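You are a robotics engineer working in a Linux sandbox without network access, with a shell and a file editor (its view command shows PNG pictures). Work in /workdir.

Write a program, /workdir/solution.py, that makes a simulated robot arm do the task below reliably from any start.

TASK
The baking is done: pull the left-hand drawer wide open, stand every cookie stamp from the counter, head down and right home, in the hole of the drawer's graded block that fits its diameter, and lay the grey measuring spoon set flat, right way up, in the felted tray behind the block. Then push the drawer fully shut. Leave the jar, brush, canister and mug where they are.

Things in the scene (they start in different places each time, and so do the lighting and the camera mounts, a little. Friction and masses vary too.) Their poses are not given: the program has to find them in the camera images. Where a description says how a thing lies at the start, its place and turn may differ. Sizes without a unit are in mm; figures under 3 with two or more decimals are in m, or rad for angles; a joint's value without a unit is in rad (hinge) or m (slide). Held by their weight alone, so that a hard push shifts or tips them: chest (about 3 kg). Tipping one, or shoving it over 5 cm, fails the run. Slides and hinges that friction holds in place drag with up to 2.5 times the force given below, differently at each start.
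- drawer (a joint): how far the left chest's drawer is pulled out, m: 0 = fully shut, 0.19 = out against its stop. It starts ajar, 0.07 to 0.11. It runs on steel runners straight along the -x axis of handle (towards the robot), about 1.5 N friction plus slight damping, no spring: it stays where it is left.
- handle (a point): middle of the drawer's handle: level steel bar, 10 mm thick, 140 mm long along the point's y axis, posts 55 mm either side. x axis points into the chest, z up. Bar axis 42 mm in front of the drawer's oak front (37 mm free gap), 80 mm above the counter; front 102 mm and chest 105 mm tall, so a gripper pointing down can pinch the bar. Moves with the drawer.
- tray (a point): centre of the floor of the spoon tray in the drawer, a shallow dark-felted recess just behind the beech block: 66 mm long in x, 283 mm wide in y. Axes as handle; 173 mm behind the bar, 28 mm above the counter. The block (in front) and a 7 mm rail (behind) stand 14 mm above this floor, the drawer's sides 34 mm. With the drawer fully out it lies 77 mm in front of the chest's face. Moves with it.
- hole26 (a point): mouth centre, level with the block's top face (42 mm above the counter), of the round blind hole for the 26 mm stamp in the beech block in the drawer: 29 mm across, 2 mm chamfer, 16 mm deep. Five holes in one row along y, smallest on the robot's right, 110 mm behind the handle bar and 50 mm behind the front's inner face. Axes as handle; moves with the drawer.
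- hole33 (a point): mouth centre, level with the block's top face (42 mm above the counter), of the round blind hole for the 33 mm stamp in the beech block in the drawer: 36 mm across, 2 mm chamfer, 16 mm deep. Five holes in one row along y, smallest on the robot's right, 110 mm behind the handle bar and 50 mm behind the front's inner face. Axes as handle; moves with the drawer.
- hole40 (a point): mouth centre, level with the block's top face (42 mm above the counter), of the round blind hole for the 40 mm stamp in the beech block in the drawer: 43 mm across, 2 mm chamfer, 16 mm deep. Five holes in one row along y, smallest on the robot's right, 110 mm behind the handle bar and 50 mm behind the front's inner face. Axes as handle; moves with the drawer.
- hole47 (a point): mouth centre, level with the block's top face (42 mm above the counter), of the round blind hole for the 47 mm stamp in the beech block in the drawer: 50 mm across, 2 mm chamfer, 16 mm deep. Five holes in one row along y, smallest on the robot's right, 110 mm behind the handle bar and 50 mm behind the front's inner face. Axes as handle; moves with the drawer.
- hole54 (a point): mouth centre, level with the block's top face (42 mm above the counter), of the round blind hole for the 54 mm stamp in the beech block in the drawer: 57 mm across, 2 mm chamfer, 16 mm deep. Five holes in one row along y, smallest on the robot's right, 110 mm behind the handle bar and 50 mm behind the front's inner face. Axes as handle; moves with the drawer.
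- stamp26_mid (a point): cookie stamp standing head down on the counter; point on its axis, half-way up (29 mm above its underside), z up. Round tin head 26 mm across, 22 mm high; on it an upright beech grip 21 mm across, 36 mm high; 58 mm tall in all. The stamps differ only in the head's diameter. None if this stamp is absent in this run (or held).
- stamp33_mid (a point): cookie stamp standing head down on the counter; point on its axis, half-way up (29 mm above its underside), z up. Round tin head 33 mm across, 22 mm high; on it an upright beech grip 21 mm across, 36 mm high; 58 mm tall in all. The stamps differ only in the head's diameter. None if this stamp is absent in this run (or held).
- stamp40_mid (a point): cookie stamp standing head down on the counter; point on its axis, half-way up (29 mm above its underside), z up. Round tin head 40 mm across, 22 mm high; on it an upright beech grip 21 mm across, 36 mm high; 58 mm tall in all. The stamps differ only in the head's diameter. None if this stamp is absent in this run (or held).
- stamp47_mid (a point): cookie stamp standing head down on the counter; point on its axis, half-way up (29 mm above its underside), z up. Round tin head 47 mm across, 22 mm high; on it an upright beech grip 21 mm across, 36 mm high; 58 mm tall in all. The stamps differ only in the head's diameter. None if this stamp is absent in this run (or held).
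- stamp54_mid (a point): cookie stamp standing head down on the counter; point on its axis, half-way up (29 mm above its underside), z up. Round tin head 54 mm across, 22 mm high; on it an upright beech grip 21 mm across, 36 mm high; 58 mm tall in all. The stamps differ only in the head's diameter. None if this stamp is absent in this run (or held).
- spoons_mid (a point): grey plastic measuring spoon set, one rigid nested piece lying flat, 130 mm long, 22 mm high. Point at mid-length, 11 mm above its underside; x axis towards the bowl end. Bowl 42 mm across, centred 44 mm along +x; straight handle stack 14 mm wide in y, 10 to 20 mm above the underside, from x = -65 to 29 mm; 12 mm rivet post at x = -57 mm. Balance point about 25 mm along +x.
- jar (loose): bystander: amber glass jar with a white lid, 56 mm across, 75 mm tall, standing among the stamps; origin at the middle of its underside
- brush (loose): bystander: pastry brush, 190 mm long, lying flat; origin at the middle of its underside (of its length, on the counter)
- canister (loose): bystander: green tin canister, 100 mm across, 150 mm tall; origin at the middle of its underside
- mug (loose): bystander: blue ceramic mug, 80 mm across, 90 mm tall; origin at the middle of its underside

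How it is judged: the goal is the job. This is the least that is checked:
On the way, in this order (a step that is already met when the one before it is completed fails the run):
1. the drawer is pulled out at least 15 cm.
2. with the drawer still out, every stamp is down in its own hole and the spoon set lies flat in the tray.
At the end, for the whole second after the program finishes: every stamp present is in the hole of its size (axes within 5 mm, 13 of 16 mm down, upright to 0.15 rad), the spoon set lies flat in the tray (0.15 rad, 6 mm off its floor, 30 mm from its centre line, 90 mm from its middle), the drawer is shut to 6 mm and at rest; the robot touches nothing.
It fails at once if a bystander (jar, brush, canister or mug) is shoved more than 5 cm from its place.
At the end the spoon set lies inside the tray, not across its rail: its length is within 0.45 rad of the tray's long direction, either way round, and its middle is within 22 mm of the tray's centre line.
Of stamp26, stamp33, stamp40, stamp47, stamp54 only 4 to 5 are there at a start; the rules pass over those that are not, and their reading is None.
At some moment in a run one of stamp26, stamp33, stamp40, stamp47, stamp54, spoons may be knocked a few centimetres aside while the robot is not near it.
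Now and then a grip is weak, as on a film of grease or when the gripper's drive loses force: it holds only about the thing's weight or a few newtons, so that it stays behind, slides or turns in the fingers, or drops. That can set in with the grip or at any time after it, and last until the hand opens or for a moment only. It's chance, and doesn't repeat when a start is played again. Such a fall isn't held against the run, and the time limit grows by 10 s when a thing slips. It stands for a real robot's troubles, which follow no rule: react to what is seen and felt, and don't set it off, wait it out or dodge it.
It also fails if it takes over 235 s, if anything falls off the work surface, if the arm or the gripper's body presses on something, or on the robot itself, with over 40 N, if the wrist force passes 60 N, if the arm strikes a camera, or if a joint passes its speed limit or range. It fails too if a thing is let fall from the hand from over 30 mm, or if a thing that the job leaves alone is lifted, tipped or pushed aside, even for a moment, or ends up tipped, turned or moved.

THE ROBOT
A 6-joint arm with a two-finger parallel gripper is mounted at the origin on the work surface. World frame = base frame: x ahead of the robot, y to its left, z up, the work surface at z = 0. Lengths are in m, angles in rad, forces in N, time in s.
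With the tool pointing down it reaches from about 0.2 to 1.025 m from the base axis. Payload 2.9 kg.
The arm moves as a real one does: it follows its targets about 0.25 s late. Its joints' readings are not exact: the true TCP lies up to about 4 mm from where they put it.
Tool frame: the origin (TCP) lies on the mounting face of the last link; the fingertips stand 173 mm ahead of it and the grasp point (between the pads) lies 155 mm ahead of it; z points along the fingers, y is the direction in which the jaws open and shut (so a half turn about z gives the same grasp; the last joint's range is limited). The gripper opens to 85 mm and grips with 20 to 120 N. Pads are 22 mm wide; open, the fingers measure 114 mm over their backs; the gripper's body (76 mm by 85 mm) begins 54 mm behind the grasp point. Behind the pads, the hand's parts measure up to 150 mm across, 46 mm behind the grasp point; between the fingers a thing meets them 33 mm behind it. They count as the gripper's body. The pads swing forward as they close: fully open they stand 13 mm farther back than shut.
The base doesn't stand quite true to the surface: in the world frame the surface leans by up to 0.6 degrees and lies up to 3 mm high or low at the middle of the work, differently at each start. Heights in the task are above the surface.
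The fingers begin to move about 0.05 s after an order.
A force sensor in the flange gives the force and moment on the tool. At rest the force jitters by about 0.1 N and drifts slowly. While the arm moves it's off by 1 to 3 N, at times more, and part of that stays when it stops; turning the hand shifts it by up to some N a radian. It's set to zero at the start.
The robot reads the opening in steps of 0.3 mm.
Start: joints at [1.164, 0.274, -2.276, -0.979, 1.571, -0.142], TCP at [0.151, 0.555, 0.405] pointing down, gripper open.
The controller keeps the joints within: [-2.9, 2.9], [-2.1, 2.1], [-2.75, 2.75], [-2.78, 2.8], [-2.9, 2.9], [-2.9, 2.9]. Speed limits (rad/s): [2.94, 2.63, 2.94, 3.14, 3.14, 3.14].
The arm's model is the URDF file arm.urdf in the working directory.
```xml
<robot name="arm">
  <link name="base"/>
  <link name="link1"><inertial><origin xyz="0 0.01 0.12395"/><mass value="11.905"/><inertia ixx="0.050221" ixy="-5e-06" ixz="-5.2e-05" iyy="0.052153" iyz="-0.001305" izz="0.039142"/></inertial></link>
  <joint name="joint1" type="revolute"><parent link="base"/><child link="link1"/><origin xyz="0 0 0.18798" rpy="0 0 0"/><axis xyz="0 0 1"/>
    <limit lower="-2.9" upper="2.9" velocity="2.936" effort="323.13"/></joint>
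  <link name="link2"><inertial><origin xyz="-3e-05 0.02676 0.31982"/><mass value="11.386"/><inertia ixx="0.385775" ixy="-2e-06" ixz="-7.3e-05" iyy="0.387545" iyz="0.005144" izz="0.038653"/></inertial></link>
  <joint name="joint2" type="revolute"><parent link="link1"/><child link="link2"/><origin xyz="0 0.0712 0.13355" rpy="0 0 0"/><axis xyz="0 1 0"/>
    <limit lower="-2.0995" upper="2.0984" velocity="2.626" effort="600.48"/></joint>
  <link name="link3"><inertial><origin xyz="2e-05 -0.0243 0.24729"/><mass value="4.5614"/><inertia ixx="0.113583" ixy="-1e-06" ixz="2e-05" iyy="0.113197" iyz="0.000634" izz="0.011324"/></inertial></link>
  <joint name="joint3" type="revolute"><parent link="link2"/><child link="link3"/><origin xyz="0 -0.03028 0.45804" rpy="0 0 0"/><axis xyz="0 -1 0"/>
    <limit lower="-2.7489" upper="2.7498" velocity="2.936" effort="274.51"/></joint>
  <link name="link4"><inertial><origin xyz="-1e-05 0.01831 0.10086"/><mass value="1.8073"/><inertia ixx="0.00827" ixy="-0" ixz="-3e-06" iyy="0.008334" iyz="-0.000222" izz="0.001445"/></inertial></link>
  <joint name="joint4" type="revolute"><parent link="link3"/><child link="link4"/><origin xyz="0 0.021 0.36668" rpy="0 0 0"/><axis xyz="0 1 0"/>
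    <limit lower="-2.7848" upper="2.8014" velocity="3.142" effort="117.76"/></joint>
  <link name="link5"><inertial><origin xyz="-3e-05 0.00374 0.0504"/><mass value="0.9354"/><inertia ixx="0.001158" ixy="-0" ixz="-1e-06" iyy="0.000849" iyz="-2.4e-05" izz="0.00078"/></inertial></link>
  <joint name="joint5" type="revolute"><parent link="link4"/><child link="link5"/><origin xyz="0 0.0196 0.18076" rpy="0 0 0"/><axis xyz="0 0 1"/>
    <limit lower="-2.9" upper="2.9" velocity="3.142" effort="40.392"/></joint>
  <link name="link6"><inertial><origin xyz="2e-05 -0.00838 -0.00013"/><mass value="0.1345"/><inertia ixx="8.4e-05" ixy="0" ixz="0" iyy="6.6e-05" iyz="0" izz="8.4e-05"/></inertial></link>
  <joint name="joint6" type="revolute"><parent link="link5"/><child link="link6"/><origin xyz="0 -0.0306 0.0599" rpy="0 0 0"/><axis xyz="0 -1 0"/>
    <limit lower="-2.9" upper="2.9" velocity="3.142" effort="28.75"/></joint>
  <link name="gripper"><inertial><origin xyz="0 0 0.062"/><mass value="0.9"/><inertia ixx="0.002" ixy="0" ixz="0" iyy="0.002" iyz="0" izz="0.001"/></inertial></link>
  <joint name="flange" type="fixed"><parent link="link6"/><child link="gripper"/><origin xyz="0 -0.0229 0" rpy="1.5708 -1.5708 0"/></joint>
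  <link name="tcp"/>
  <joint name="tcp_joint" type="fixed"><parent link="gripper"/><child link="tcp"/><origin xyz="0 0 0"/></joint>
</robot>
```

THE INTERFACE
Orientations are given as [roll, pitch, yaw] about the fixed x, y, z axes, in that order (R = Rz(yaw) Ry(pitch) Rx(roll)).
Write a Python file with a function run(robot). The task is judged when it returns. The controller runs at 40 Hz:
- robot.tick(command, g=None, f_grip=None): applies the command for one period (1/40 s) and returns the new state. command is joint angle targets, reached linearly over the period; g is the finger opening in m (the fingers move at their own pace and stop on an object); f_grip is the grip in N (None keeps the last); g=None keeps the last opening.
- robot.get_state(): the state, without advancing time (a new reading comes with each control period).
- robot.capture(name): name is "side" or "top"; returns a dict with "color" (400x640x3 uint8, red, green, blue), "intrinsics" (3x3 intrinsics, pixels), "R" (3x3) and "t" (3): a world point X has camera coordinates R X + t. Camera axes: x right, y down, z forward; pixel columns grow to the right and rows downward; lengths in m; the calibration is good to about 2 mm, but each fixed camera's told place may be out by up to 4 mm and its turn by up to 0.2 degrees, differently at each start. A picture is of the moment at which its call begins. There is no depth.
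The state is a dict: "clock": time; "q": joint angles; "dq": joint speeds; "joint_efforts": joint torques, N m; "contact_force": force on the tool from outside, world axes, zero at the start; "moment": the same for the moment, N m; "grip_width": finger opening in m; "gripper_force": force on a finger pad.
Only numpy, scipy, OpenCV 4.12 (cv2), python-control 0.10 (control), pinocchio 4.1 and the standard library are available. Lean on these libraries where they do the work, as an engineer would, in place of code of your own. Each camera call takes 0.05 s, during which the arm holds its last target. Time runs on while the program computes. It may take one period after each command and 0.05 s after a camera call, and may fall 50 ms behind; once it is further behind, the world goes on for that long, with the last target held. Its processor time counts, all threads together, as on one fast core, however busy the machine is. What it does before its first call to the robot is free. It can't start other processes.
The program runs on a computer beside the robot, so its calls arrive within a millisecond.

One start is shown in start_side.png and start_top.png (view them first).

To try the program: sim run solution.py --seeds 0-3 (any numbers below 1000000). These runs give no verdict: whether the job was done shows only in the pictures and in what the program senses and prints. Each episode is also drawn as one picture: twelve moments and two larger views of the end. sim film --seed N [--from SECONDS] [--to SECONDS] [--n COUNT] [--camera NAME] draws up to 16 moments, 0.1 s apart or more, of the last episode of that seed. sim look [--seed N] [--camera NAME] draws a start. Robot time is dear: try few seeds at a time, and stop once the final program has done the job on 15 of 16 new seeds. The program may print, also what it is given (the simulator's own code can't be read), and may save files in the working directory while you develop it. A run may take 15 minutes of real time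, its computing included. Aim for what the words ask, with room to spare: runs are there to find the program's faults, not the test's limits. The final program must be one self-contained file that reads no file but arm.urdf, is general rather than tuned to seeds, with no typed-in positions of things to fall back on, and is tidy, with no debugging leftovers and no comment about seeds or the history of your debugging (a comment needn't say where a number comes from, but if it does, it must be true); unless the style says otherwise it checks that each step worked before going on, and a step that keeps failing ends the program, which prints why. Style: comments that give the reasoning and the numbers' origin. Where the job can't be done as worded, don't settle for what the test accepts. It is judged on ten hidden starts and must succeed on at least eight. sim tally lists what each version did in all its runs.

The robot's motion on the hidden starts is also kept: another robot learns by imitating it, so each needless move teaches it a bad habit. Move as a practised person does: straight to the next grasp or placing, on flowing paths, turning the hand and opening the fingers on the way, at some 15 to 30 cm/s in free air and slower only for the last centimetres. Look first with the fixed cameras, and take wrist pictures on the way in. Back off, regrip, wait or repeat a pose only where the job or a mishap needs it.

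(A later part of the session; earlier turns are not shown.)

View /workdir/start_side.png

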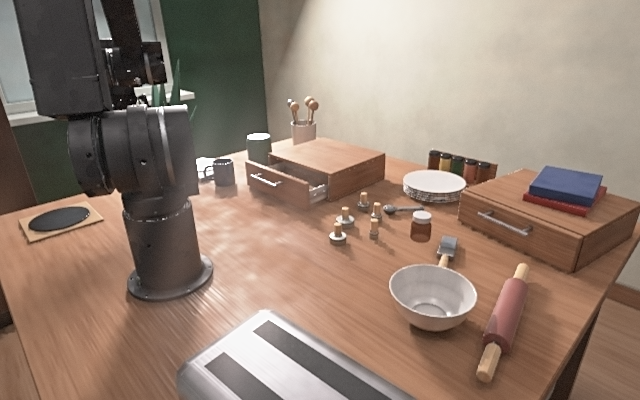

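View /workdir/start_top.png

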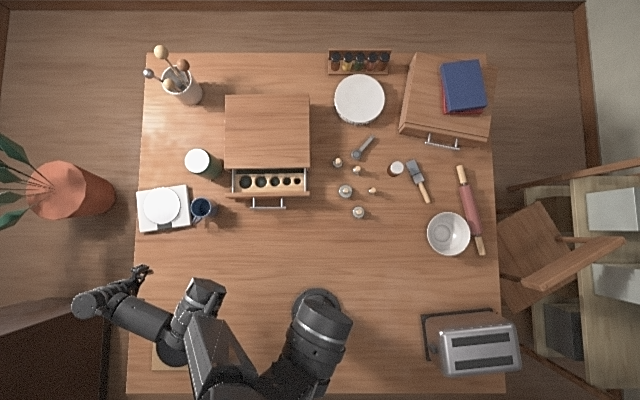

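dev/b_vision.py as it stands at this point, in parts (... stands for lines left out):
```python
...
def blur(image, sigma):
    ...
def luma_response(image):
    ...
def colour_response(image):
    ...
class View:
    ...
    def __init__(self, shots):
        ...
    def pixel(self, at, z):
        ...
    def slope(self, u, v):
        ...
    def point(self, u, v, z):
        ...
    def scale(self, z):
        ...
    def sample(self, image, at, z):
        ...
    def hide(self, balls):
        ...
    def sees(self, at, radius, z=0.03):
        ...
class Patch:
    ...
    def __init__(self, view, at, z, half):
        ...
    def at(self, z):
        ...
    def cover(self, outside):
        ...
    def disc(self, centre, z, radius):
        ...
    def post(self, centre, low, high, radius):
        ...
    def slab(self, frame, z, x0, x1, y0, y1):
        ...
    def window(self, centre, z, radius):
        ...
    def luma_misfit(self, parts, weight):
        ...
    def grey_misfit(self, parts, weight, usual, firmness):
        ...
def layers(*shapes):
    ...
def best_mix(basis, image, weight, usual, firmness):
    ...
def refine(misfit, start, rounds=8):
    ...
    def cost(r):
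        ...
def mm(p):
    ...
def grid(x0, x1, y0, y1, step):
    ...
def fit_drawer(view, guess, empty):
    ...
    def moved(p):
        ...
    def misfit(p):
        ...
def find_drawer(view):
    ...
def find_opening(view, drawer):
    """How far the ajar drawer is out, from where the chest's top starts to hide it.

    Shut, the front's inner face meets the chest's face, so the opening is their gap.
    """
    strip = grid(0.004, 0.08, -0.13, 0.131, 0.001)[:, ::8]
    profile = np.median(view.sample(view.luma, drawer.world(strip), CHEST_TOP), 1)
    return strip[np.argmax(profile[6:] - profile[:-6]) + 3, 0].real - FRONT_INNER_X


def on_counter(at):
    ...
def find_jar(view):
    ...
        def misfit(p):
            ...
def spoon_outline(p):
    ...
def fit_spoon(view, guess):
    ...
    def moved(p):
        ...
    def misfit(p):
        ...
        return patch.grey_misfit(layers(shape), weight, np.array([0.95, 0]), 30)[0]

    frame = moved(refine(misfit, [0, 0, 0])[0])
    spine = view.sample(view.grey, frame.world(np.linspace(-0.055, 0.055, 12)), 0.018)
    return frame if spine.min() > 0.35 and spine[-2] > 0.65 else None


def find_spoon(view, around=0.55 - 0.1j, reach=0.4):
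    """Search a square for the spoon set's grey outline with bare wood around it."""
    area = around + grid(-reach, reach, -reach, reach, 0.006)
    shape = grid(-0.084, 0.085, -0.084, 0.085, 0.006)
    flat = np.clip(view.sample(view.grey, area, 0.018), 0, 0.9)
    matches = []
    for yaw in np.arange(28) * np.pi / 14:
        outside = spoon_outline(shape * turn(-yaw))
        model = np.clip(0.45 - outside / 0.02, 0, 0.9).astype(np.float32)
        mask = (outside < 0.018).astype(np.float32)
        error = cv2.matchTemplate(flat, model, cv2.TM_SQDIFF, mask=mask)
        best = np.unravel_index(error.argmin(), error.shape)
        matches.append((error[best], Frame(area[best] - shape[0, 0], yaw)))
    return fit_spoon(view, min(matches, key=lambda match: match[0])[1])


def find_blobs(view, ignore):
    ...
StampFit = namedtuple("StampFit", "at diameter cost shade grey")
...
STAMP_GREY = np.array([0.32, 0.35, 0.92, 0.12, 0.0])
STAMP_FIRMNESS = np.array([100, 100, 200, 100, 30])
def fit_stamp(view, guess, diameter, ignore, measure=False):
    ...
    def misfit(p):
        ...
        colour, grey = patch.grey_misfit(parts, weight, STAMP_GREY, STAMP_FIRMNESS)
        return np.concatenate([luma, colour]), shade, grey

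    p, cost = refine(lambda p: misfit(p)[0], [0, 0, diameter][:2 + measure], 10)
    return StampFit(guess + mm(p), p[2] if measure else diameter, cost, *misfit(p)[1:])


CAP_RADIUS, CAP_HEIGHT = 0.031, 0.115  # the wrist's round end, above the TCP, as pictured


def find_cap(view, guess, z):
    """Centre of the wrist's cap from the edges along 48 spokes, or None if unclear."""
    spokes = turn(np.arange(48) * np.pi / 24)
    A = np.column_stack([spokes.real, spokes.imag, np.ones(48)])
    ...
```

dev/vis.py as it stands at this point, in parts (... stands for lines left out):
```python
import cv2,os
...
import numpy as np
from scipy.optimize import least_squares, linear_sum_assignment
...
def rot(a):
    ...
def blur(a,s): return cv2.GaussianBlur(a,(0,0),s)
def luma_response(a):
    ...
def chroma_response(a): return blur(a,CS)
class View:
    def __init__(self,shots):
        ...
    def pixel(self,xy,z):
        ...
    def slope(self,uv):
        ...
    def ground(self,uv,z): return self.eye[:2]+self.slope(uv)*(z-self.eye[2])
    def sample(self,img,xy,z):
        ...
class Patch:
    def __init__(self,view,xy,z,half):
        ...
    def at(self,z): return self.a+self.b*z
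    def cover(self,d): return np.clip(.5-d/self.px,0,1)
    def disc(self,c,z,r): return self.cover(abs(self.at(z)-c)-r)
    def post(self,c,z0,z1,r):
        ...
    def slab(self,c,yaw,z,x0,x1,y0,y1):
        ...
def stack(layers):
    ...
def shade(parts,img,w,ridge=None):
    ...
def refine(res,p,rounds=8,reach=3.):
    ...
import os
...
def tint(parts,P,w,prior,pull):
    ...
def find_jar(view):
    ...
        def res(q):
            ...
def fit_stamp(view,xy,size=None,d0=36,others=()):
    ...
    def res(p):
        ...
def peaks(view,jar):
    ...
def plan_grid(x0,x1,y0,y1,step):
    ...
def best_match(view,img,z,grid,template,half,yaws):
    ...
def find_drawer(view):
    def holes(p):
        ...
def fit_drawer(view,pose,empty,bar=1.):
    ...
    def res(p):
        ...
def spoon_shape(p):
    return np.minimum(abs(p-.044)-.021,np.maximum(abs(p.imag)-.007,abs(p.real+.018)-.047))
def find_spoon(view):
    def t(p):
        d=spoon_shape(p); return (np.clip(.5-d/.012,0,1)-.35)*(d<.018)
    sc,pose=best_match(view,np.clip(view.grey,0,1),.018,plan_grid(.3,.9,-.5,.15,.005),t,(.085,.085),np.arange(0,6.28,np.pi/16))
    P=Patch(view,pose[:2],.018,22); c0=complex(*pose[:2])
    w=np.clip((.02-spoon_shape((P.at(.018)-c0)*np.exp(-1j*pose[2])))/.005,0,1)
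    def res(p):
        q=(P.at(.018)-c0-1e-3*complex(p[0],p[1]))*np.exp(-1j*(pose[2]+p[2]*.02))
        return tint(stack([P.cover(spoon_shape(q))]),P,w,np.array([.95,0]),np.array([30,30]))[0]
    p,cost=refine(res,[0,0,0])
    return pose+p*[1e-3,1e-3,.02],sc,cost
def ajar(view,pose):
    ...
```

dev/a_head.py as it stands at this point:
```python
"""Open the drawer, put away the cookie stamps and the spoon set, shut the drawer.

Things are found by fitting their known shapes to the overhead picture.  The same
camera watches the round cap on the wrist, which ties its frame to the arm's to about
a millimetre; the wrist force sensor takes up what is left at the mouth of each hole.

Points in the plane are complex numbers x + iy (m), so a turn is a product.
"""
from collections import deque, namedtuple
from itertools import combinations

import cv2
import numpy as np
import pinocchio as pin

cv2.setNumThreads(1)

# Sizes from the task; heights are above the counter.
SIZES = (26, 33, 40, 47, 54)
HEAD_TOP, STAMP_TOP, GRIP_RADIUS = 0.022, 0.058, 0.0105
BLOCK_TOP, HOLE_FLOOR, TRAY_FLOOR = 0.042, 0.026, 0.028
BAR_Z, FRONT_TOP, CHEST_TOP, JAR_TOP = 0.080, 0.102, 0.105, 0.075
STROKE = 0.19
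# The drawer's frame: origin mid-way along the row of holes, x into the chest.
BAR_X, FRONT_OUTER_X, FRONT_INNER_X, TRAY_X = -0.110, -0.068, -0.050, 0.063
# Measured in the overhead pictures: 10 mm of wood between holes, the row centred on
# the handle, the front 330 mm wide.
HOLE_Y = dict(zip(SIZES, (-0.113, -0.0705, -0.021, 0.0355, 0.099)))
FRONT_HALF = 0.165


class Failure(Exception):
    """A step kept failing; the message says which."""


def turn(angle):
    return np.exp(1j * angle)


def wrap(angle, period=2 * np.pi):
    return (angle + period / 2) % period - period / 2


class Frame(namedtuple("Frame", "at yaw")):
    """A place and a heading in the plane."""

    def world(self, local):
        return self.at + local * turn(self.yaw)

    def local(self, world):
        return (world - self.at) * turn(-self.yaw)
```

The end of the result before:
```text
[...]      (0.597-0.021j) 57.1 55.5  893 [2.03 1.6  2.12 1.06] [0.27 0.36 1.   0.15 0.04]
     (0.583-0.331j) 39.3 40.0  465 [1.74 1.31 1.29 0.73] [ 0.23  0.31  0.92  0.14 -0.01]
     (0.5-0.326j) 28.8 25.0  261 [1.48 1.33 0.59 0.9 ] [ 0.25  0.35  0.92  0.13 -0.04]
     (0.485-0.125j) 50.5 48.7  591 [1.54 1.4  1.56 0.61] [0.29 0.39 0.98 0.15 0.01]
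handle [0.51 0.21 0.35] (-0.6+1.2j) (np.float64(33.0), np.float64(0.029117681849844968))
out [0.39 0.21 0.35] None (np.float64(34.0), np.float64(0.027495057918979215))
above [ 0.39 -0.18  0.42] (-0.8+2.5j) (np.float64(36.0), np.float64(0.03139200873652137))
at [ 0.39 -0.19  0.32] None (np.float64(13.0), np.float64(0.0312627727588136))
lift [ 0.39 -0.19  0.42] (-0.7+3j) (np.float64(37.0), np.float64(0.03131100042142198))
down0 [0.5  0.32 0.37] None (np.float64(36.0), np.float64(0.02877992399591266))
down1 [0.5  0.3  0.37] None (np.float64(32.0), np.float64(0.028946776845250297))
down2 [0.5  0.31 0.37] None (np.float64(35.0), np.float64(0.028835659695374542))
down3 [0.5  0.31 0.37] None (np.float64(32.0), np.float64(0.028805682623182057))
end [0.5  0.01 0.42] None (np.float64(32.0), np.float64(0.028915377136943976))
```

```bash
cd /workdir; python3 - <<'E'
s=open('dev/b_vision.py').read()
s=s.replace("grid(0.004, 0.08, -0.13","grid(0.011, 0.08, -0.13")
s=s.replace('''def find_spoon(view, around=0.55 - 0.1j, reach=0.4):''','''def find_spoon(view):''')
s=s.replace('''    """Search a square for the spoon set's grey outline with bare wood around it."""
    area = around + grid(-reach, reach, -reach, reach, 0.006)
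    shape = grid(-0.084, 0.085, -0.084, 0.085, 0.006)''','''    """Search the counter for the spoon set's grey outline with bare wood around it."""
    area, shape = grid(0.22, 0.88, -0.55, 0.2, 0.007), grid(-0.084, 0.085, -0.084, 0.085, 0.007)''')
s=s.replace('''        error = cv2.matchTemplate(flat, model, cv2.TM_SQDIFF, mask=mask)
        best = np.unravel_index(error.argmin(), error.shape)
        matches.append((error[best], Frame(area[best] - shape[0, 0], yaw)))''','''        error = (cv2.filter2D(flat * flat, -1, mask) - 2 * cv2.filter2D(flat, -1, mask * model)
                 + (mask * model ** 2).sum())
        best = np.unravel_index(error.argmin(), error.shape)
        matches.append((error[best], Frame(area[best], yaw)))''')
s=s.replace("CAP_RADIUS, CAP_HEIGHT = 0.031, 0.115","CAP_RADIUS, CAP_HEIGHT = 0.030, 0.115")
open('dev/b_vision.py','w').write(s)
E
cat > dev/c_arm.py <<'E'
# -------------------------------------------------------------------- hand and paths
# A pose is (x, y, z, yaw, lean_x, lean_y): the grasp point, the heading of the line in
# which the jaws move, and the angle by which the tool's top leans towards +x and +y.

GRASP_DEPTH, TIP_DEPTH = 0.155, 0.018  # TCP to grasp point, grasp point to fingertips


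def make_pose(at, z, yaw, lean=0j):
    return np.array([at.real, at.imag, z, yaw, lean.real, lean.imag])


def place_of(pose):
    return pose[..., 0] + 1j * pose[..., 1]


def lean_of(pose):
    return pose[..., 4] + 1j * pose[..., 5]


def orientation(pose):
    """Tool-to-world rotation(s)."""
    pose = np.atleast_2d(pose)
    c, s, zero = np.cos(pose[:, 3]), np.sin(pose[:, 3]), np.zeros(len(pose))
    down = np.array([[-s, c, zero], [c, s, zero], [zero, zero, zero - 1]]).transpose(2, 0, 1)
    lean = Rotation.from_rotvec(np.column_stack([-pose[:, 5], pose[:, 4], zero]))
    return lean.as_matrix() @ down


def reach_margin(pose):
    """How much nearer the base a pose could lie before the elbow folds to its limit.

    From the URDF: the wrist stands 81.5 mm off the arm's plane; joint 4 lies 241 mm
    back from the tool's axis and 208.5 mm up it from the grasp point; and with the
    elbow 0.02 rad short of its limit it is 191 mm from the shoulder (321.5 mm high).
    """
    at = place_of(pose)
    heading = np.angle(at) - np.arcsin(0.0815 / abs(at))
    lean = (lean_of(pose) * turn(-heading)).real
    out = np.sqrt(abs(at) ** 2 - 0.0815 ** 2) + 0.2085 * np.sin(lean) - 0.241 * np.cos(lean)
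    up = pose[..., 2] + 0.2085 * np.cos(lean) + 0.241 * np.sin(lean) - 0.3215
    return out - np.sqrt(np.maximum(0.191 ** 2 - up ** 2, 0))


def reachable(pose, top=0.17):
    """Whether the pose and the column of air above it are within reach."""
    column = np.tile(pose, (8, 1))
    column[:, 2] = np.linspace(pose[2], top, 8)
    return reach_margin(column).min() >= 0


def hand_balls(opening):
    """The hand as balls (x, y, z, radius) in the tool frame, about the grasp point.

    A finger is 14.5 mm thick at the pad and flares to 32.5 mm at the knuckle, 51 mm
    from its tip (114 and 150 mm across at 85 mm open); the body starts 72 mm up.
    """
    half, balls = opening / 2, [(0, 0, 0.102, 0.043)]
    for side in (-1, 1):
        for x in (-0.004, 0.004):
            balls += [(x, side * (half + 0.0085), 0.007, 0.008),
                      (x, side * (half + 0.012), 0.021, 0.009),
                      (x, side * (half + 0.015), 0.036, 0.012),
                      (1.5 * x, side * (half + 0.019), 0.053, 0.014)]
        balls += [(0, side * (0.3 * half + 0.043), up, 0.02) for up in (0.075, 0.1)]
    return np.array(balls) * [1, 1, -1, 1] + [0, 0, TIP_DEPTH, 0]


def box(frame, x0, x1, y0, y1, top):
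    return frame.world(complex(x0 + x1, y0 + y1) / 2), frame.yaw, (x1 - x0) / 2, (y1 - y0) / 2, 0, top


def pillar(at, radius, top):
    return at, 0, 0, 0, radius, top


def clearance(poses, balls, obstacles):
    """For each pose, the least gap between the balls it carries and the obstacles."""
    poses, table = np.atleast_2d(poses), np.array(obstacles)
    yaw, half_x, half_y, radius, top = table[:, 1:].real.T
    centres = balls[:, :3] @ orientation(poses).transpose(0, 2, 1) + poses[:, None, :3]
    p = (place_of(centres)[..., None] - table[:, 0]) * turn(-yaw)
    beside = np.hypot(np.maximum(abs(p.real) - half_x, 0), np.maximum(abs(p.imag) - half_y, 0))
    gap = np.hypot(np.maximum(beside - radius, 0), np.maximum(centres[..., 2:] - top, 0))
    return (gap.min(2) - balls[:, 3]).min(1)


def line(start, goal):
    return np.linspace(start, goal, 40)


def arch(start, goal, height, rounding, straight):
    """Up, across and down in one curve.

    `rounding` is the share of the way across that each of the two bends takes, and
    `straight` the lengths at both ends that stay vertical.
    """
    low = [min(z + s, height) for z, s in zip((start[2], goal[2]), straight)]
    t, ramp = np.linspace(0, 1, 16), np.linspace(0, 1, 4)[:-1]
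    across = np.concatenate([0 * ramp, rounding[0] * t ** 2,
                             np.linspace(rounding[0], 1 - rounding[1], 14)[1:-1],
                             1 - rounding[1] * (1 - t) ** 2, 1 + 0 * ramp])
    poses = start + across[:, None] * (goal - start)
    poses[:, 2] = np.concatenate([start[2] + (low[0] - start[2]) * ramp,
                                  height - (height - low[0]) * (1 - t) ** 2, np.full(12, height),
                                  height - (height - low[1]) * t ** 2,
                                  (goal[2] + (low[1] - goal[2]) * ramp)[::-1]])
    bow = np.sin(np.pi * across)  # bow outwards where the chord passes too near the base
    outward = place_of(poses) / abs(place_of(poses))
    outward *= bow * max(0, np.max(-reach_margin(poses) / np.maximum(bow, 0.1)))
    poses[:, 0] += outward.real
    poses[:, 1] += outward.imag
    return poses


def plan_arch(start, goal, balls, obstacles, straight):
    """The lowest and roundest arch that keeps 12 mm from everything.

    Near its ends it may come as close as going straight up from there would.
    """
    span = abs(place_of(goal - start)) + 1e-6
    floor = max(start[2] + straight[0], goal[2] + straight[1])
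    for height in np.arange(max(floor, 0.11), max(floor, 0.25) + 0.01, 0.015):
        bends = [None, None]
        for bend in (0.15, 0.09, 0.05, 0.025, 0.012):
            share = min(0.5, bend / span)
            poses = arch(start, goal, height, (share, share), straight)
            upright = np.repeat([start, goal], len(poses) // 2, 0)
            upright[:, 2] = poses[:, 2]
            wanted = np.minimum(0.012, clearance(upright, balls, obstacles) - 0.001)
            clear = (clearance(poses, balls, obstacles) >= wanted).reshape(2, -1)
            bends = [b or (share if ok else None) for b, ok in zip(bends, clear.all(1))]
            if all(bends):
                return arch(start, goal, height, bends, straight)
            if not clear[0, -6:].all() or not clear[1, :6].all() and bend < 0.1:
                break
    return arch(start, goal, height, (share, share), straight)


DT = 0.025
CRUISE, ACCELERATION = 0.28, 0.8


def timed(path, speed, creep):
    """Sample a path at each control period; `creep` = (length, speed) of a slow end.

    Returns the poses and the length of path left at each.
    """
    metric = np.array([1, 1, 1, 0.17, 0.25, 0.25])  # m per rad: turns stay under 1.7 rad/s
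    along = np.concatenate([[0], np.cumsum(np.linalg.norm(np.diff(path, axis=0) * metric, axis=1))])
    s = np.linspace(0, along[-1] + 1e-6, max(6, int(along[-1] / 0.002)))
    path = np.column_stack([np.interp(s, along, column) for column in path.T])
    bend = np.linalg.norm(np.gradient(np.gradient(path * metric, s, axis=0), s, axis=0), axis=1)
    v = np.minimum(speed, np.sqrt(1.1 / (np.convolve(bend, np.ones(5) / 5, "same") + 1e-6)))
    left = s[-1] - s
    if creep:
        v = np.minimum(v, np.sqrt(creep[1] ** 2 + 0.7 * np.maximum(left - creep[0], 0)))
    v[0] = v[-1] = 0.015
    gain = 2 * ACCELERATION * s
    v2 = np.minimum.accumulate(v * v - gain) + gain
    v = np.sqrt(np.minimum.accumulate((v2 + gain)[::-1])[::-1] - gain)
    clock = np.concatenate([[0], np.cumsum(2 * np.diff(s) / (v[1:] + v[:-1]))])
    s_at = np.interp(np.arange(-DT, clock[-1] + 3 * DT, DT), clock, s)
    table = np.column_stack([np.interp(s_at, s, column) for column in (*path.T, left)])
    table = uniform_filter1d(table, 4, axis=0, mode="nearest")  # eases the jerk
    return table[:, :6], table[:, 6]


# ------------------------------------------------------------------------------- arm

class Arm:
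    """Streams poses of the grasp point and keeps the sensors' recent readings.

    The joints were measured to follow 0.1 s late through a 0.14 s lag and to stick for
    some milliradians when they reverse.  A lead term cancels the lag, so the arm stops
    promptly at a contact, and most of what the model does not explain is fed back.
    """
    DELAY, LAG = 0.1, 0.14

    def __init__(self, robot):
        self.model = pin.buildModelFromUrdf("arm.urdf")
        tcp = self.model.frames[self.model.getFrameId("tcp")]
        grasp = tcp.placement * pin.SE3(np.eye(3), np.array([0, 0, GRASP_DEPTH]))
        self.frame = self.model.addFrame(
            pin.Frame("grasp", tcp.parentJoint, grasp, pin.FrameType.OP_FRAME))
        self.data = self.model.createData()
        self.robot, self.state = robot, robot.get_state()
        self.q = np.array(self.state["q"])
        self.command = self.q.copy()
        self.lagged = deque([(self.clock, self.q)], maxlen=10)
        self.wrenches = deque([np.zeros(6)] * 16, maxlen=16)
        tool = self.forward(self.q)
        self.pose = np.array([*tool.translation, np.arctan2(*tool.rotation[1::-1, 1]), 0, 0])
        self.opening, self.grip = 0.085, 40

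    @property
    def clock(self):
        return self.state["clock"]

    @property
    def width(self):
        return self.state["grip_width"]

    def forward(self, q):
        pin.framesForwardKinematics(self.model, self.data, np.asarray(q))
        return self.data.oMf[self.frame].copy()

    def tool(self):
        """Where the joints' readings put the grasp point."""
        return self.forward(self.state["q"])

    def balls(self):
        """Balls that enclose the arm, to mask it in pictures; radii as pictured."""
        tip = self.tool().translation
        joints = [m.translation.copy() for m in self.data.oMi][2:]
        ends = zip(joints, joints[1:] + [tip], (0.125, 0.1, 0.06, 0.05, 0.06))
        return [(*p, radius) for a, b, radius in ends for p in np.linspace(a, b, 7)]

    def wrench(self, newest=1, oldest=None):
        """Force and moment, averaged from `oldest` to `newest` periods ago."""
        return np.mean([self.wrenches[-k] for k in range(newest, (oldest or newest) + 1)], 0)

    def tick(self, pose=None, periods=1):
        self.pose = self.pose if pose is None else pose
        rotation, q = orientation(self.pose)[0], self.q
        for _ in range(3):
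            tool = self.forward(q)
            error = np.concatenate([self.pose[:3] - tool.translation,
                                    pin.log3(rotation @ tool.rotation.T)])
            q = q + np.linalg.solve(pin.computeFrameJacobian(
                self.model, self.data, q, self.frame, pin.LOCAL_WORLD_ALIGNED), error)
        clocks, history = zip(*self.lagged)
        expected = [np.interp(self.clock - self.DELAY, clocks, joint) for joint in zip(*history)]
        stuck = np.clip(expected - np.array(self.state["q"]), -0.012, 0.012)
        command = q + self.LAG * (q - self.q) / (periods * DT) + 0.7 * stuck
        command = np.clip(command, self.model.lowerPositionLimit + 0.005,
                          self.model.upperPositionLimit - 0.005)
        self.state = self.robot.tick(command, self.opening, self.grip)
        lagged, held = history[-1], max(0, self.clock - clocks[-1] - DT)
        for target, time in ((self.command, held), ((self.command + command) / 2, DT)):
            lagged = target + (lagged - target) * np.exp(-time / self.LAG)
        self.lagged.append((self.clock, lagged))
        self.q, self.command = q, command
        self.wrenches.append(np.concatenate([self.state["contact_force"], self.state["moment"]]))

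    def wait(self, seconds):
        for _ in range(round(seconds / DT)):
            self.tick()

    def follow(self, path, speed=CRUISE, creep=None, stop=None, glance=None):
        """Run along a path; returns what `stop(length left)` said if it ended the move.

        `glance` = (length left, function) calls the function once on the way; the shift
        of the goal that it returns is blended in over the next half second.
        """
        poses, left = timed(path, speed, creep)
        k, periods = 0, 1
        while k < len(poses):
            self.tick(poses[k], periods)
            verdict = stop and stop(left[k])
            if verdict:
                return verdict
            periods = 1
            if glance and left[k] <= glance[0]:
                shift, glance = glance[1](), None
                if shift is None:
                    return "changed"
                periods = min(3, len(poses) - 1 - k) or 1  # a picture takes two periods
                u = np.minimum(1, np.arange(1, len(poses) - k) / min(20, len(poses) - 1 - k))
                poses[k + 1:, :2] += np.outer(u * u * (3 - 2 * u), [shift.real, shift.imag])
            k += periods
        return None

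    def halt(self):
        """Brake smoothly from the last commanded speed."""
        self.wait(0.2)

    def squeeze(self):
        """Close until the fingers stop, or press with most of the ordered force."""
        self.opening = 0
        self.wait(0.1)
        for _ in range(30):
            before = self.width
            self.tick()
            if before - self.width < 0.0005 and (self.state["gripper_force"] > 0 or self.width < 0.002):
                break

    def release(self, opening):
        self.opening = opening
        self.wait(0.125)


E
sed -i 's/^import pinocchio as pin/import pinocchio as pin\nfrom scipy.ndimage import uniform_filter1d\nfrom scipy.spatial.transform import Rotation/' dev/a_head.py
cat > dev/d_job.py <<'E'
# ------------------------------------------------------------------------------- job

class HandEye:
    """What to add to a place seen by the camera to get it in the arm's own frame.

    A Kalman filter on an offset that varies linearly over the counter.  The priors are
    the task's tolerances: some 5 mm of offset, some 5 mrad of turn or scale.
    """

    def __init__(self):
        self.terms = np.zeros(3, complex)
        self.cov = np.diag([0.005, 0.004, 0.004]) ** 2

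    @staticmethod
    def basis(at):
        return np.array([1, at.real - 0.5, at.imag])

    def __call__(self, at):
        return at + self.terms @ self.basis(at)

    def learn(self, seen, felt, noise=0.001):
        h = self.basis(seen)
        gain = self.cov @ h / (h @ self.cov @ h + noise ** 2)
        self.terms = self.terms + gain * (felt - self(seen))
        self.cov = self.cov - np.outer(gain, h @ self.cov)


Grasp = namedtuple("Grasp", "size yaw hole_yaw tilt opening score")
STAMP_GRASP_Z = 0.052  # fingertips 12 mm clear of the head, 24 mm of pad on the grip
HOLE_OPENING = 0.029   # 4 mm a side: enough to let go, little enough for the drawer


class Job:
    def __init__(self, robot):
        self.robot, self.arm, self.to_arm = robot, Arm(robot), HandEye()
        self.stamps, self.seated = {}, set()
        self.hole_shift, self.height = 0j, 0.0
        view = self.look(3)
        self.drawer = find_drawer(view)
        self.shut = Frame(self.drawer.world(find_opening(view, self.drawer)), self.drawer.yaw)
        self.jar, self.spoon = find_jar(view), find_spoon(view)
        if self.spoon is None:
            raise Failure("the spoon set is not to be seen")
        self.count_stamps(view)

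    def say(self, text):
        print(f"{self.arm.clock:5.1f} s  {text}")

    # ---- what is where

    def look(self, shots=1):
        """Take pictures, mask the arm in them and check the hand against the camera."""
        cap = self.arm.tool().act(np.array([0, 0, -GRASP_DEPTH - CAP_HEIGHT]))
        view = View([self.robot.capture("top") for _ in range(shots)])
        balls = np.array(self.arm.balls())
        view.hide(balls)
        felt, elbow = complex(*cap[:2]), balls[:14]
        apart = np.linalg.norm(view.pixel(place_of(elbow), elbow[:, 2]) - view.pixel(felt, cap[2]), axis=1)
        if on_counter(felt) and np.all(apart > 0.8 * elbow[:, 3] / view.scale(elbow[:, 2]) + 8):
            seen = find_cap(view, 2 * felt - self.to_arm(felt), cap[2])
            if seen is not None:
                self.to_arm.learn(seen, felt)
        return view

    def drawer_out(self):
        return -self.shut.local(self.drawer.at).real

    def check_drawer(self, view):
        self.drawer = fit_drawer(view, self.drawer, [s for s in SIZES if s not in self.seated])

    def discs(self, but=None):
        """The discs that known things take up in a picture."""
        discs = [(self.jar, JAR_TOP, 0.028)]
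        if self.spoon:
            discs += [(self.spoon.world(x), 0.018, 0.007) for x in np.arange(-0.06, 0.03, 0.01)]
            discs += [(self.spoon.world(0.044), 0.018, 0.021)]
        return discs

    def outside_chest(self, at):
        p = self.drawer.local(at)
        return p.real < BAR_X - 0.02 or abs(p.imag) > FRONT_HALF + 0.005

    def count_stamps(self, view):
        """Find the stamps, and give them the distinct sizes that fit them best."""
        blobs = [b for b in find_blobs(view, self.discs())
                 if self.drawer.local(b[0]).imag < -FRONT_HALF]
        fits = [fit_stamp(view, at, max(26, across - 6), self.discs()
                          + [(o, HEAD_TOP, d / 2e3) for o, d in blobs if o != at], measure=True)
                for at, across in blobs]
        fits = [f for f in fits if f.shade[0] > 1.15 * f.shade[-1] and f.grey[0] < 0.62]
        fits = sorted(sorted(fits, key=lambda f: f.cost)[:5], key=lambda f: f.diameter)
        if len(fits) < 4:
            raise Failure(f"only {len(fits)} stamps are to be seen")
        measured = np.array([f.diameter for f in fits])
        sizes = min(combinations(SIZES, len(fits)), key=lambda s: np.sum((measured - s) ** 2))
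        self.stamps = {s: f.at for s, f in zip(sizes, fits)}
        for size in sizes:
            self.stamps[size] = self.refit(view, size).at
        self.say(f"stamps {sizes}, measured {measured.round(1)} mm")

    def refit(self, view, size):
        others = [(at, HEAD_TOP, s / 2e3) for s, at in self.stamps.items() if s != size]
        return fit_stamp(view, self.stamps[size], size, self.discs() + others)

    def track(self, view):
        """Follow up the things on the counter; returns those that have moved."""
        moved = set()
        if self.spoon and view.sees(self.spoon.at, 0.06):
            spoon = fit_spoon(view, self.spoon) or find_spoon(view) or self.spoon
            if abs(spoon.at - self.spoon.at) > 0.004 or abs(wrap(spoon.yaw - self.spoon.yaw)) > 0.08:
                self.spoon = spoon
                moved.add("spoon")
        blobs = [at for at, _ in find_blobs(view, self.discs()) if self.outside_chest(at)]
        strays = [b for b in blobs if all(abs(b - at) > 0.007 for at in self.stamps.values())]
        for size, at in self.stamps.items():
            if view.sees(at, 0.03) and all(abs(b - at) > 0.007 for b in blobs):
                near = min(strays, key=lambda b: abs(b - at), default=np.inf)
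                if abs(near - at) < 0.1:
                    self.stamps[size] = near
                    self.stamps[size] = self.refit(view, size).at
                    moved.add(size)
        if moved:
            self.say(f"moved: {moved}")
        return moved

    def obstacles(self, but=None):
        """Everything the hand could meet, in the arm's frame."""
        drawer = self.drawer
        things = [box(self.shut, FRONT_INNER_X, 0.3, -0.17, 0.17, CHEST_TOP),
                  box(drawer, FRONT_OUTER_X, FRONT_INNER_X, -FRONT_HALF, FRONT_HALF, FRONT_TOP),
                  box(drawer, BAR_X - 0.005, BAR_X + 0.005, -0.07, 0.07, BAR_Z + 0.005),
                  box(drawer, FRONT_INNER_X, 0.2, -0.155, -0.1415, 0.062),
                  box(drawer, FRONT_INNER_X, 0.2, 0.1415, 0.155, 0.062),
                  box(drawer, FRONT_INNER_X, TRAY_X - 0.033, -0.15, 0.15, BLOCK_TOP),
                  pillar(self.jar, 0.028, JAR_TOP)]
        standing = [(s, at, 0) for s, at in self.stamps.items()]
        standing += [(s, drawer.world(1j * HOLE_Y[s]), HOLE_FLOOR) for s in self.seated]
        for size, at, base in standing:
            if size != but:
                things += [pillar(at, size / 2e3, base + HEAD_TOP),
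                           pillar(at, GRIP_RADIUS, base + STAMP_TOP)]
        if self.spoon and but != "spoon":
            things.append(box(self.spoon, -0.065, 0.065, -0.021, 0.021, 0.022))
        return [(self.to_arm(at), *rest) for at, *rest in things]

    # ---- moving

    def nearest_yaw(self, yaw, at, start=None):
        """Of a grasp and its half turn, the one nearer the present heading that keeps
        the last joint (at about bearing - yaw - 1.75 rad) well inside its range."""
        start = self.arm.pose[3] if start is None else start
        options = [y for y in yaw + np.pi * np.arange(-3, 4) if self.wrist_allows(y, at)]
        return min(options, key=lambda y: abs(y - start))

    @staticmethod
    def wrist_allows(yaw, at):
        return abs(np.angle(at) - yaw - 1.75) < 2.5

    def touch(self, zone, limit=3.0):
        """A stop condition: a force step within `zone` of the goal, or any hard knock."""
        arm, calm = self.arm, []

        def stop(left):
            if left > zone:
                return np.linalg.norm(arm.wrench(1, 2)[:3]) > 9 and "knock"
            if not calm:
                calm.append(arm.wrench(1, 6))
            step = arm.wrench() - calm[0]
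            if np.linalg.norm(step[:3]) > limit:
                self.calm = calm[0]
                return "touch"
            calm[0] = calm[0] + 0.1 * step
            return None
        return stop

    def travel(self, goal, load=None, but=None, straight=(0.012, 0.02), opening=None, **how):
        opening = max(self.arm.opening, self.arm.width) if opening is None else opening
        balls = hand_balls(opening)
        if load is not None:
            balls = np.vstack([balls, load])
        path = plan_arch(self.arm.pose, goal, balls, self.obstacles(but), straight)
        return self.arm.follow(path, **how)

    def shift(self, across=0j, up=0.0, **how):
        pose = self.arm.pose
        return self.arm.follow(line(pose, pose + make_pose(across, up, 0)), **how)

    # ---- the drawer

    def open_drawer(self):
        """Draw the drawer out with the jaws shut loosely round the bar.

        A hard pinch would lift the light chest, since the counter is not quite level.
        Near the base the hand must lean about the bar; beyond 0.22 rad its knuckle
        would meet the drawer's front.
        """
        arm, axis = self.arm, turn(self.drawer.yaw)
        z = BAR_Z + TIP_DEPTH - 0.011  # fingertips 11 mm below the bar's axis
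        stroke = STROKE - 0.004 - self.drawer_out()
        yaw = self.nearest_yaw(self.drawer.yaw, self.drawer.at)

        def bar_pose(side, pull, lean):
            at = self.to_arm(self.drawer.world(complex(BAR_X - pull, side)))
            return make_pose(at + 0.007 * lean * axis, z, yaw, lean * axis)

        options = [(side, pull, lean) for pull in np.arange(stroke, 0, -0.005)
                   for side, lean in [(0, a) for a in np.arange(0, 0.13, 0.03)]
                   + [(0.03, a) for a in np.arange(0.12, 0.225, 0.025)]]
        side, pull, lean = next(o for o in options if reachable(bar_pose(*o)))
        goal = bar_pose(side, 0, 0 if reachable(bar_pose(side, 0, 0)) else lean / 2)

        def glance():
            before = self.to_arm(self.drawer.at)
            self.look()
            return self.to_arm(self.drawer.at) - before

        arm.opening = 0.028
        hit = self.travel(goal, opening=0.028, straight=(0, 0.025), creep=(0.015, 0.06),
                          stop=self.touch(0.03, 5), glance=(0.11, glance))
        if hit:
            raise Failure("bar: " + hit)
        arm.opening = 0.0125
        arm.wait(0.1)
        end = bar_pose(side, pull + 0.001, lean)
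        self.look()
        hit = arm.follow(line(arm.pose, end), 0.15, (0.006, 0.03),
                         lambda left: left < 0.01 and (place_of(arm.wrench()) / axis).real > 8)
        self.drawer = Frame(self.drawer.world(-pull), self.drawer.yaw)
        arm.release(0.018)
        self.say(f"drawer drawn to {self.drawer_out():.3f} m, lean {lean:.2f} side {side} {hit}")

    def shut_drawer(self):
        """Push the front home with the closed fingers, between it and the bar."""
        arm, axis = self.arm, turn(self.drawer.yaw)
        at = self.to_arm(self.drawer.world(FRONT_OUTER_X - 0.018))
        yaw = self.nearest_yaw(self.drawer.yaw + np.pi / 2, at)
        goal = next(p for p in (make_pose(at, 0.086 + TIP_DEPTH, yaw, a * axis)
                                for a in np.arange(0, 0.5, 0.02)) if reachable(p))
        stroke = self.drawer_out() + 0.007 + 0.008

        def fingers(left):
            if arm.pose[2] > 0.12:
                arm.opening = 0
        self.travel(goal, but="front", straight=(0.02, 0.02), stop=fingers)
        hit = self.shift(stroke * axis, speed=0.16, creep=(0.02, 0.02), stop=self.touch(0.017, 4))
        arm.wait(0.1)
        self.say(f"shut {hit}")
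        goal = arm.pose + make_pose(-0.12 * axis + 0.12j * axis, 0.1, 0)
        self.shift(-0.005 * axis, 0.04)

    # ---- the stamps

    def plan_grasp(self, size):
        """Headings at the stamp and at its hole with room for the hand and little turning.

        A tilt about the jaws' line, kept from pick to place, brings near places in reach.
        """
        at = self.to_arm(self.stamps[size])
        hole = self.to_arm(self.drawer.world(1j * HOLE_Y[size]))
        obstacles, now = self.obstacles(but=size), self.arm.pose[3]
        yaws = now + np.arange(-12, 13) * np.pi / 12

        def shortfall(at, z, tilt, opening):
            poses = np.array([make_pose(at, z, y, tilt * 1j * turn(y)) for y in yaws])
            columns = np.repeat(poses[:, None], 6, 1)
            columns[..., 2] = np.linspace(z, 0.17, 6)
            usable = (reach_margin(columns).min(1) > 0.002) & self.wrist_allows(yaws, at)
            gap = clearance(poses, hand_balls(opening), obstacles)
            return np.where(usable, np.maximum(0.012 - gap, 0) ** 2 / 0.004 ** 2, np.inf)

        best = None
        for tilt in (0, 0.06, -0.06, 0.12, -0.12, 0.2, -0.2, 0.3, -0.3):
            if best and best.score < 8 * abs(tilt):
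                break
            place = shortfall(hole, STAMP_GRASP_Z + HOLE_FLOOR, tilt, HOLE_OPENING)
            for opening, penalty in ((0.042, 0), (0.034, 1)):
                pick = shortfall(at, STAMP_GRASP_Z, tilt, opening) + 0.5 * abs(yaws - now)
                score = (pick[:, None] + place + 0.5 * abs(yaws[:, None] - yaws)
                         + 8 * abs(tilt) + penalty)
                i, j = np.unravel_index(score.argmin(), score.shape)
                if best is None or score[i, j] < best.score:
                    best = Grasp(size, yaws[i], yaws[j], tilt, opening, score[i, j])
        return best

    def pick_stamp(self, grasp):
        arm, size = self.arm, grasp.size
        aim = self.to_arm(self.stamps[size])
        goal = make_pose(aim, STAMP_GRASP_Z, grasp.yaw, grasp.tilt * 1j * turn(grasp.yaw))
        touch = self.touch(0.035, 4)

        def stop(left):
            if arm.pose[2] > 0.115:
                arm.opening = grasp.opening
            return touch(left)

        def glance():
            moved = self.track(self.look())
            return None if size in moved else self.to_arm(self.stamps[size]) - aim

        hit = self.travel(goal, opening=grasp.opening, straight=(0.03, 0.03), creep=(0.02, 0.07), stop=stop,
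                          glance=(0.2, glance))
        if hit:
            self.say(f"pick: {hit}")
            return False
        arm.opening = 0
        arm.tick()
        self.check_drawer(self.look())
        arm.squeeze()
        self.say(f"stamp {size} gripped at {arm.width * 1e3:.1f} mm, {arm.state['gripper_force']:.0f} N {grasp}")
        return 0.016 < arm.width < 0.023

    def seat_stamp(self, grasp):
        arm, size = self.arm, grasp.size
        tool = arm.tool().translation
        seen, held_at, grasp_z = self.stamps.pop(size), complex(*tool[:2]), tool[2]

        def aim():
            # The jaws centre the stamp between them, but not along their pads.
            along = ((self.to_arm(seen) - held_at) / turn(grasp.yaw)).imag
            hole = self.to_arm(self.drawer.world(1j * HOLE_Y[size])) + self.hole_shift
            return hole - 1j * along * turn(grasp.hole_yaw)

        first = aim()
        seat_z = grasp_z + HOLE_FLOOR + self.height
        goal = make_pose(first, seat_z - 0.007, grasp.hole_yaw,
                         grasp.tilt * 1j * turn(grasp.hole_yaw))
        rim = (size / 2e3 - 0.004) * turn(np.arange(10) * np.pi / 5)
        load = [(p.real, p.imag, (grasp_z - 0.004), 0.004) for p in rim]
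        load = np.array(load)
        load[:, :3] = load[:, :3] @ Rotation.from_rotvec([0, 0, 0]).as_matrix()
        touch = self.touch(0.036)

        def stop(left):
            return "lost" if arm.width < 0.012 else touch(left)

        def glance():
            self.look()
            return aim() - first

        hit = self.travel(goal, load, straight=(0.012, 0.04), creep=(0.03, 0.025), stop=stop,
                          glance=(0.13, glance))
        for attempt in range(7):
            if hit != "touch":
                break
            arm.wait(0.2)
            tool = arm.tool().translation
            above = tool[2] - seat_z
            force, moment = np.split(arm.wrench(1, 3) - self.calm, 2)
            lever = GRASP_DEPTH + grasp_z
            contact = (1j * place_of(moment) - lever * place_of(force)) / max(force[2], 1)
            self.say(f"  touch {above * 1e3:.1f} mm above the seat, F {force.round(1)}, contact {contact * 1e3:.0f}, track {(complex(*tool[:2]) - aim()) * 1e3:.1f}")
            if above < 0.007:
                self.height += 0.6 * above
                self.hole_shift += 0.6 * (place_of(arm.pose) - aim())
                break
            if abs(place_of(force)) > 0.3 * abs(force[2]):
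                step = 0.002 * place_of(force) / abs(place_of(force))
            else:
                step = -0.003 * contact / abs(contact)
            self.shift(step, 0.0035)
            hit = self.shift(0j, seat_z - 0.007 - arm.pose[2], speed=0.022, stop=self.touch(1))
        self.say(f"stamp {size}: {hit}")
        if hit == "lost":
            raise Failure("lost")
        arm.release(HOLE_OPENING)
        self.seated.add(size)

    # ---- the spoon set

    def stow_spoon(self):
        arm, hold = self.arm, 0.006
        aim = self.to_arm(self.spoon.world(hold))
        yaw = self.nearest_yaw(self.spoon.yaw + np.pi / 2, aim)
        touch = self.touch(0.03)

        def stop(left):
            if arm.pose[2] > 0.115:
                arm.opening = 0.036
            return touch(left)

        def glance():
            return None if "spoon" in self.track(self.look()) else self.to_arm(self.spoon.world(hold)) - aim

        hit = self.travel(make_pose(aim, TIP_DEPTH + 0.006, yaw), opening=0.036, but="spoon", straight=(0.03, 0.03),
                          creep=(0.012, 0.035), stop=stop, glance=(0.2, glance))
        if hit == "touch":
            self.shift(0j, 0.005)
        elif hit:
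            return False
        arm.opening = 0
        arm.tick()
        self.check_drawer(self.look())
        arm.squeeze()
        self.say(f"spoon gripped {hit} at {arm.width * 1e3:.1f} mm")
        grasp_z = arm.tool().translation[2]
        tray = self.to_arm(self.drawer.world(TRAY_X))
        tray_yaw = self.nearest_yaw(self.drawer.yaw, tray)
        ahead = turn(self.spoon.yaw + tray_yaw - yaw)
        self.spoon = None
        load = np.array([(x, 0, grasp_z - 0.011, r) for x, r in
                         ((-0.055, 0.016), (-0.03, 0.016), (0.03, 0.016), (0.055, 0.016))])
        touch = self.touch(0.02)
        hit = self.travel(make_pose(tray + hold * ahead, grasp_z + TRAY_FLOOR + self.height - 0.007, tray_yaw), load,
                          straight=(0.012, 0.035), creep=(0.014, 0.025),
                          stop=lambda left: "lost" if arm.width < 0.006 else touch(left))
        self.say(f"spoon {hit} {arm.tool().translation[2] - grasp_z - TRAY_FLOOR - self.height:.4f}")
        arm.wait(0.05)
        arm.release(0.026)
        return True

    def do(self):
        self.open_drawer()
        tries = 0
        while self.stamps:
            self.track(self.look())
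            grasp = self.plan_grasp(max(self.stamps))
            if self.pick_stamp(grasp):
                self.seat_stamp(grasp)
            else:
                self.arm.release(0.04)
                tries += 1
                if tries > 2:
                    raise Failure("pick")
        for _ in range(2):
            self.track(self.look())
            if self.stow_spoon():
                break
        self.shut_drawer()


def run(robot):
    try:
        Job(robot).do()
    except Failure as failure:
        print("Stopped:", failure)
E
cat > dev/rec.py <<'E'


# ---- development recorder
import pickle as _pk, os as _os
_run=run
class _Rec:
    def __init__(s,r): s.r=r; s.log=[]; s.shots=[]; s.last=None
    def get_state(s): s.last=s.r.get_state(); return s.last
    def tick(s,c,g=None,f=None):
        s.last=x=s.r.tick(c,g,f); a=_J[0] if _J else None
        s.log.append(np.r_[x['clock'],a.pose,a.forward(x['q']).translation,x['contact_force'],x['moment'],x['grip_width'],x['gripper_force'],g,c,x['q']]); return x
    def capture(s,n):
        c=s.r.capture(n); s.shots.append((n,s.last['clock'],s.last['q'],c)); return c
_J=[]
_init=Arm.__init__
def _i(self,robot): _init(self,robot); _J.append(self)
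Arm.__init__=_i
def run(robot):
    r=_Rec(robot)
    try: _run(r)
    finally:
        k=int(abs(np.array(r.shots[0][3]['t'])).sum()*1e7)%1000000
        _pk.dump((np.array(r.log),r.shots),open('data/r_%d.pkl'%k,'wb')); print('rec',k)
E
cat > dev/mk.sh <<'E'
cd /workdir; cat dev/a_head.py dev/b_vision.py dev/c_arm.py dev/d_job.py > solution.py; cat solution.py dev/rec.py > dev/run.py
E
cat > dev/pl.py <<'E'
import pickle,numpy as np,sys
import matplotlib; matplotlib.use('Agg'); import matplotlib.pyplot as plt
X,shots=pickle.load(open(f'/workdir/data/r_{sys.argv[1]}.pkl','rb'))
if len(sys.argv)>2: X=X[(X[:,0]>float(sys.argv[2]))&(X[:,0]<float(sys.argv[3]))]
t=X[:,0]
f,a=plt.subplots(6,1,figsize=(20,15),sharex=True)
a[0].plot(t,X[:,7:10]);a[0].plot(t,X[:,4]/10,'k');a[1].plot(t,np.array([X[:,7+k]-np.interp(t-.1,t,X[:,1+k]) for k in range(3)]).T*1e3);a[1].set_ylim(-6,6)
a[2].plot(t[1:],np.linalg.norm(np.diff(X[:,7:10],axis=0),axis=1)/np.diff(t));a[3].plot(t,X[:,10:13]);a[4].plot(t,X[:,[16,18]]*1e3);a[4].plot(t,X[:,17]);a[5].plot(t,X[:,9]*1e3)
for s in shots:
    if t[0]<s[1]<t[-1]: a[2].axvline(s[1],c='r',lw=.5)
for x in a:x.grid()
plt.tight_layout();plt.savefig('/workdir/pics/a.png',dpi=90)
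E
sh dev/mk.sh; sim run dev/run.py --seeds 3
```

```text
seed 3: ran (58.07 s, 0.49 s of it while the program computed)
  peaks (forces smoothed over 0.04 s; joint_speed as a share of its limit): {'wrist_N': 17.53, 'joint_speed': 0.52}
  printed:
      0.0 s  stamps (26, 40, 47, 54), measured [22.3 40.9 47.1 55.2] mm
      4.7 s  drawer drawn to 0.186 m, lean 0.00 side 0 None
      4.7 s  moved: {47}
      6.2 s  moved: {47}
      7.7 s  stamp 54 gripped at 19.5 mm, 39 N Grasp(size=54, yaw=np.float64(0.012774352531509423), hole_yaw=np.float64(0.7981725159289577), tilt=-0.06, opening=0.042, score=np.float64(0.8726990816987241))
     11.0 s    touch 17.1 mm above the seat, F [-3.7 -1.  13.8], contact 5+20j, track 0.3+1.3j
     11.5 s    touch 18.0 mm above the seat, F [  3.4  -0.8 -14.2], contact -24-350j, track -0.8-2.7j
     12.4 s    touch 12.0 mm above the seat, F [-1.8  1.  10.6], contact 8+26j, track -0.8+0.8j
     12.9 s    touch 17.1 mm above the seat, F [ 4.1  1.3 -0.1], contact 5+40j, track -0.0+0.1j
     13.4 s    touch 20.7 mm above the seat, F [-1.4 -0.4 -6.1], contact 116-210j, track -0.2-3.1j
     14.3 s    touch 12.2 mm above the seat, F [-1.5 -0.6  9.9], contact -11+30j, track -2.5+1.0j
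     14.8 s    touch 16.9 mm above the seat, F [0.5 2.3 1.4], contact 70+62j, track -0.5+0.0j
     15.0 s  stamp 54: touch
     15.2 s  moved: {47}
     18.0 s  moved: {47}
     18.0 s  pick: changed
     20.3 s  stamp 47 gripped at 19.5 mm, 40 N Grasp(size=47, yaw=np.float64(-0.973660621501991), hole_yaw=np.float64(-0.973660621501991), tilt=0, opening=0.042, score=np.float64(0.13089969389957473))
     24.1 s    touch 18.2 mm above the seat, F [-3.7 -2.4 10.6], contact -9+18j, track 0.0+1.0j
     24.5 s    touch 21.6 mm above the seat, F [ 3.2  2.2 -8.8], contact 113-149j, track -0.3-0.7j
     25.5 s    touch 13.9 mm above the seat, F [-0.4 -0.6 10.1], contact 30+7j, track -0.1+0.3j
     26.0 s    touch 18.3 mm above the seat, F [ 1.7 -0.5 -7.4], contact -239+96j, track -1.2-0.0j
     26.9 s    touch 12.2 mm above the seat, F [-0.6  0.7  8.8], contact 19-0j, track 0.5-2.1j
     27.5 s    touch 14.6 mm above the seat, F [  2.4   1.  -11.4], contact -250+61j, track -2.5-3.0j
     28.2 s    touch 19.0 mm above the seat, F [-3.  -1.3  1.5], contact -7-59j, track 1.0-1.4j
     28.8 s  stamp 47: touch
     28.9 s  moved: {'spoon'}
     30.0 s  moved: {'spoon'}
     31.6 s  stamp 40 gripped at 19.5 mm, 40 N Grasp(size=40, yaw=np.float64(-0.973660621501991), hole_yaw=np.float64(-0.973660621501991), tilt=0, opening=0.042, score=np.float64(0.0))
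     34.0 s    touch 13.5 mm above the seat, F [-1.1  1.2  8.8], contact 20+14j, track 0.4+0.6j
     34.7 s    touch 14.7 mm above the seat, F [ 3.9 -1.5 -9.9], contact -123-128j, track -2.9-2.0j
     35.3 s    touch 18.7 mm above the seat, F [-3.5 -1.2 -0. ], contact 66+7j, track 0.4-2.5j
     36.2 s    touch 7.2 mm above the seat, F [ 2.2  2.9 -0.2], contact 114+24j, track -5.0-3.6j
     36.7 s    touch 15.0 mm above the seat, F [-3.8 -0.9 -0.4], contact -117-120j, track 0.2-1.6j
     37.2 s    touch 17.9 mm above the seat, F [3.2 2.  0.2], contact -70-16j, track -2.9-1.4j
     37.7 s    touch 19.7 mm above the seat, F [-1.1 -0.4 -4.9], contact 136+64j, track -1.8-1.2j
     38.4 s  stamp 40: touch
     41.5 s  stamp 26 gripped at 19.5 mm, 40 N Grasp(size=26, yaw=np.float64(-0.7118612337028416), hole_yaw=np.float64(-0.45006184590369214), tilt=0, opening=0.042, score=np.float64(2.1632033754970865))
     44.0 s    touch 11.1 mm above the seat, F [-0.  -0.4 -0.4], contact 5+69j, track -0.8-0.7j
     44.6 s    touch 16.8 mm above the seat, F [-2.1  0.6 -0.3], contact 9+62j, track 1.2-2.1j
     45.1 s    touch 17.5 mm above the seat, F [ 0.  -0.4  0.2], contact 24+3j, track -2.9-2.2j
     46.0 s    touch 9.9 mm above the seat, F [2.1 4.6 0.1], contact 110+60j, track -3.1-3.5j
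     46.6 s    touch 17.5 mm above the seat, F [ 0.6 -3.4  0.2], contact -13+6j, track 0.2-1.6j
     47.4 s    touch 10.0 mm above the seat, F [-0.2  0.7 -0.1], contact 72-118j, track -0.9-4.2j
     48.5 s    touch -0.3 mm above the seat, F [3.3 0.1 7.1], contact 11-15j, track -3.4-1.3j
     48.5 s  stamp 26: touch
     51.0 s  spoon gripped None at 12.9 mm
     53.7 s  spoon touch 0.0005
     56.2 s  shut knock
    rec 545472
seed 3 drawn, picture: /workdir/pics/film_26_3.png
1 run
```

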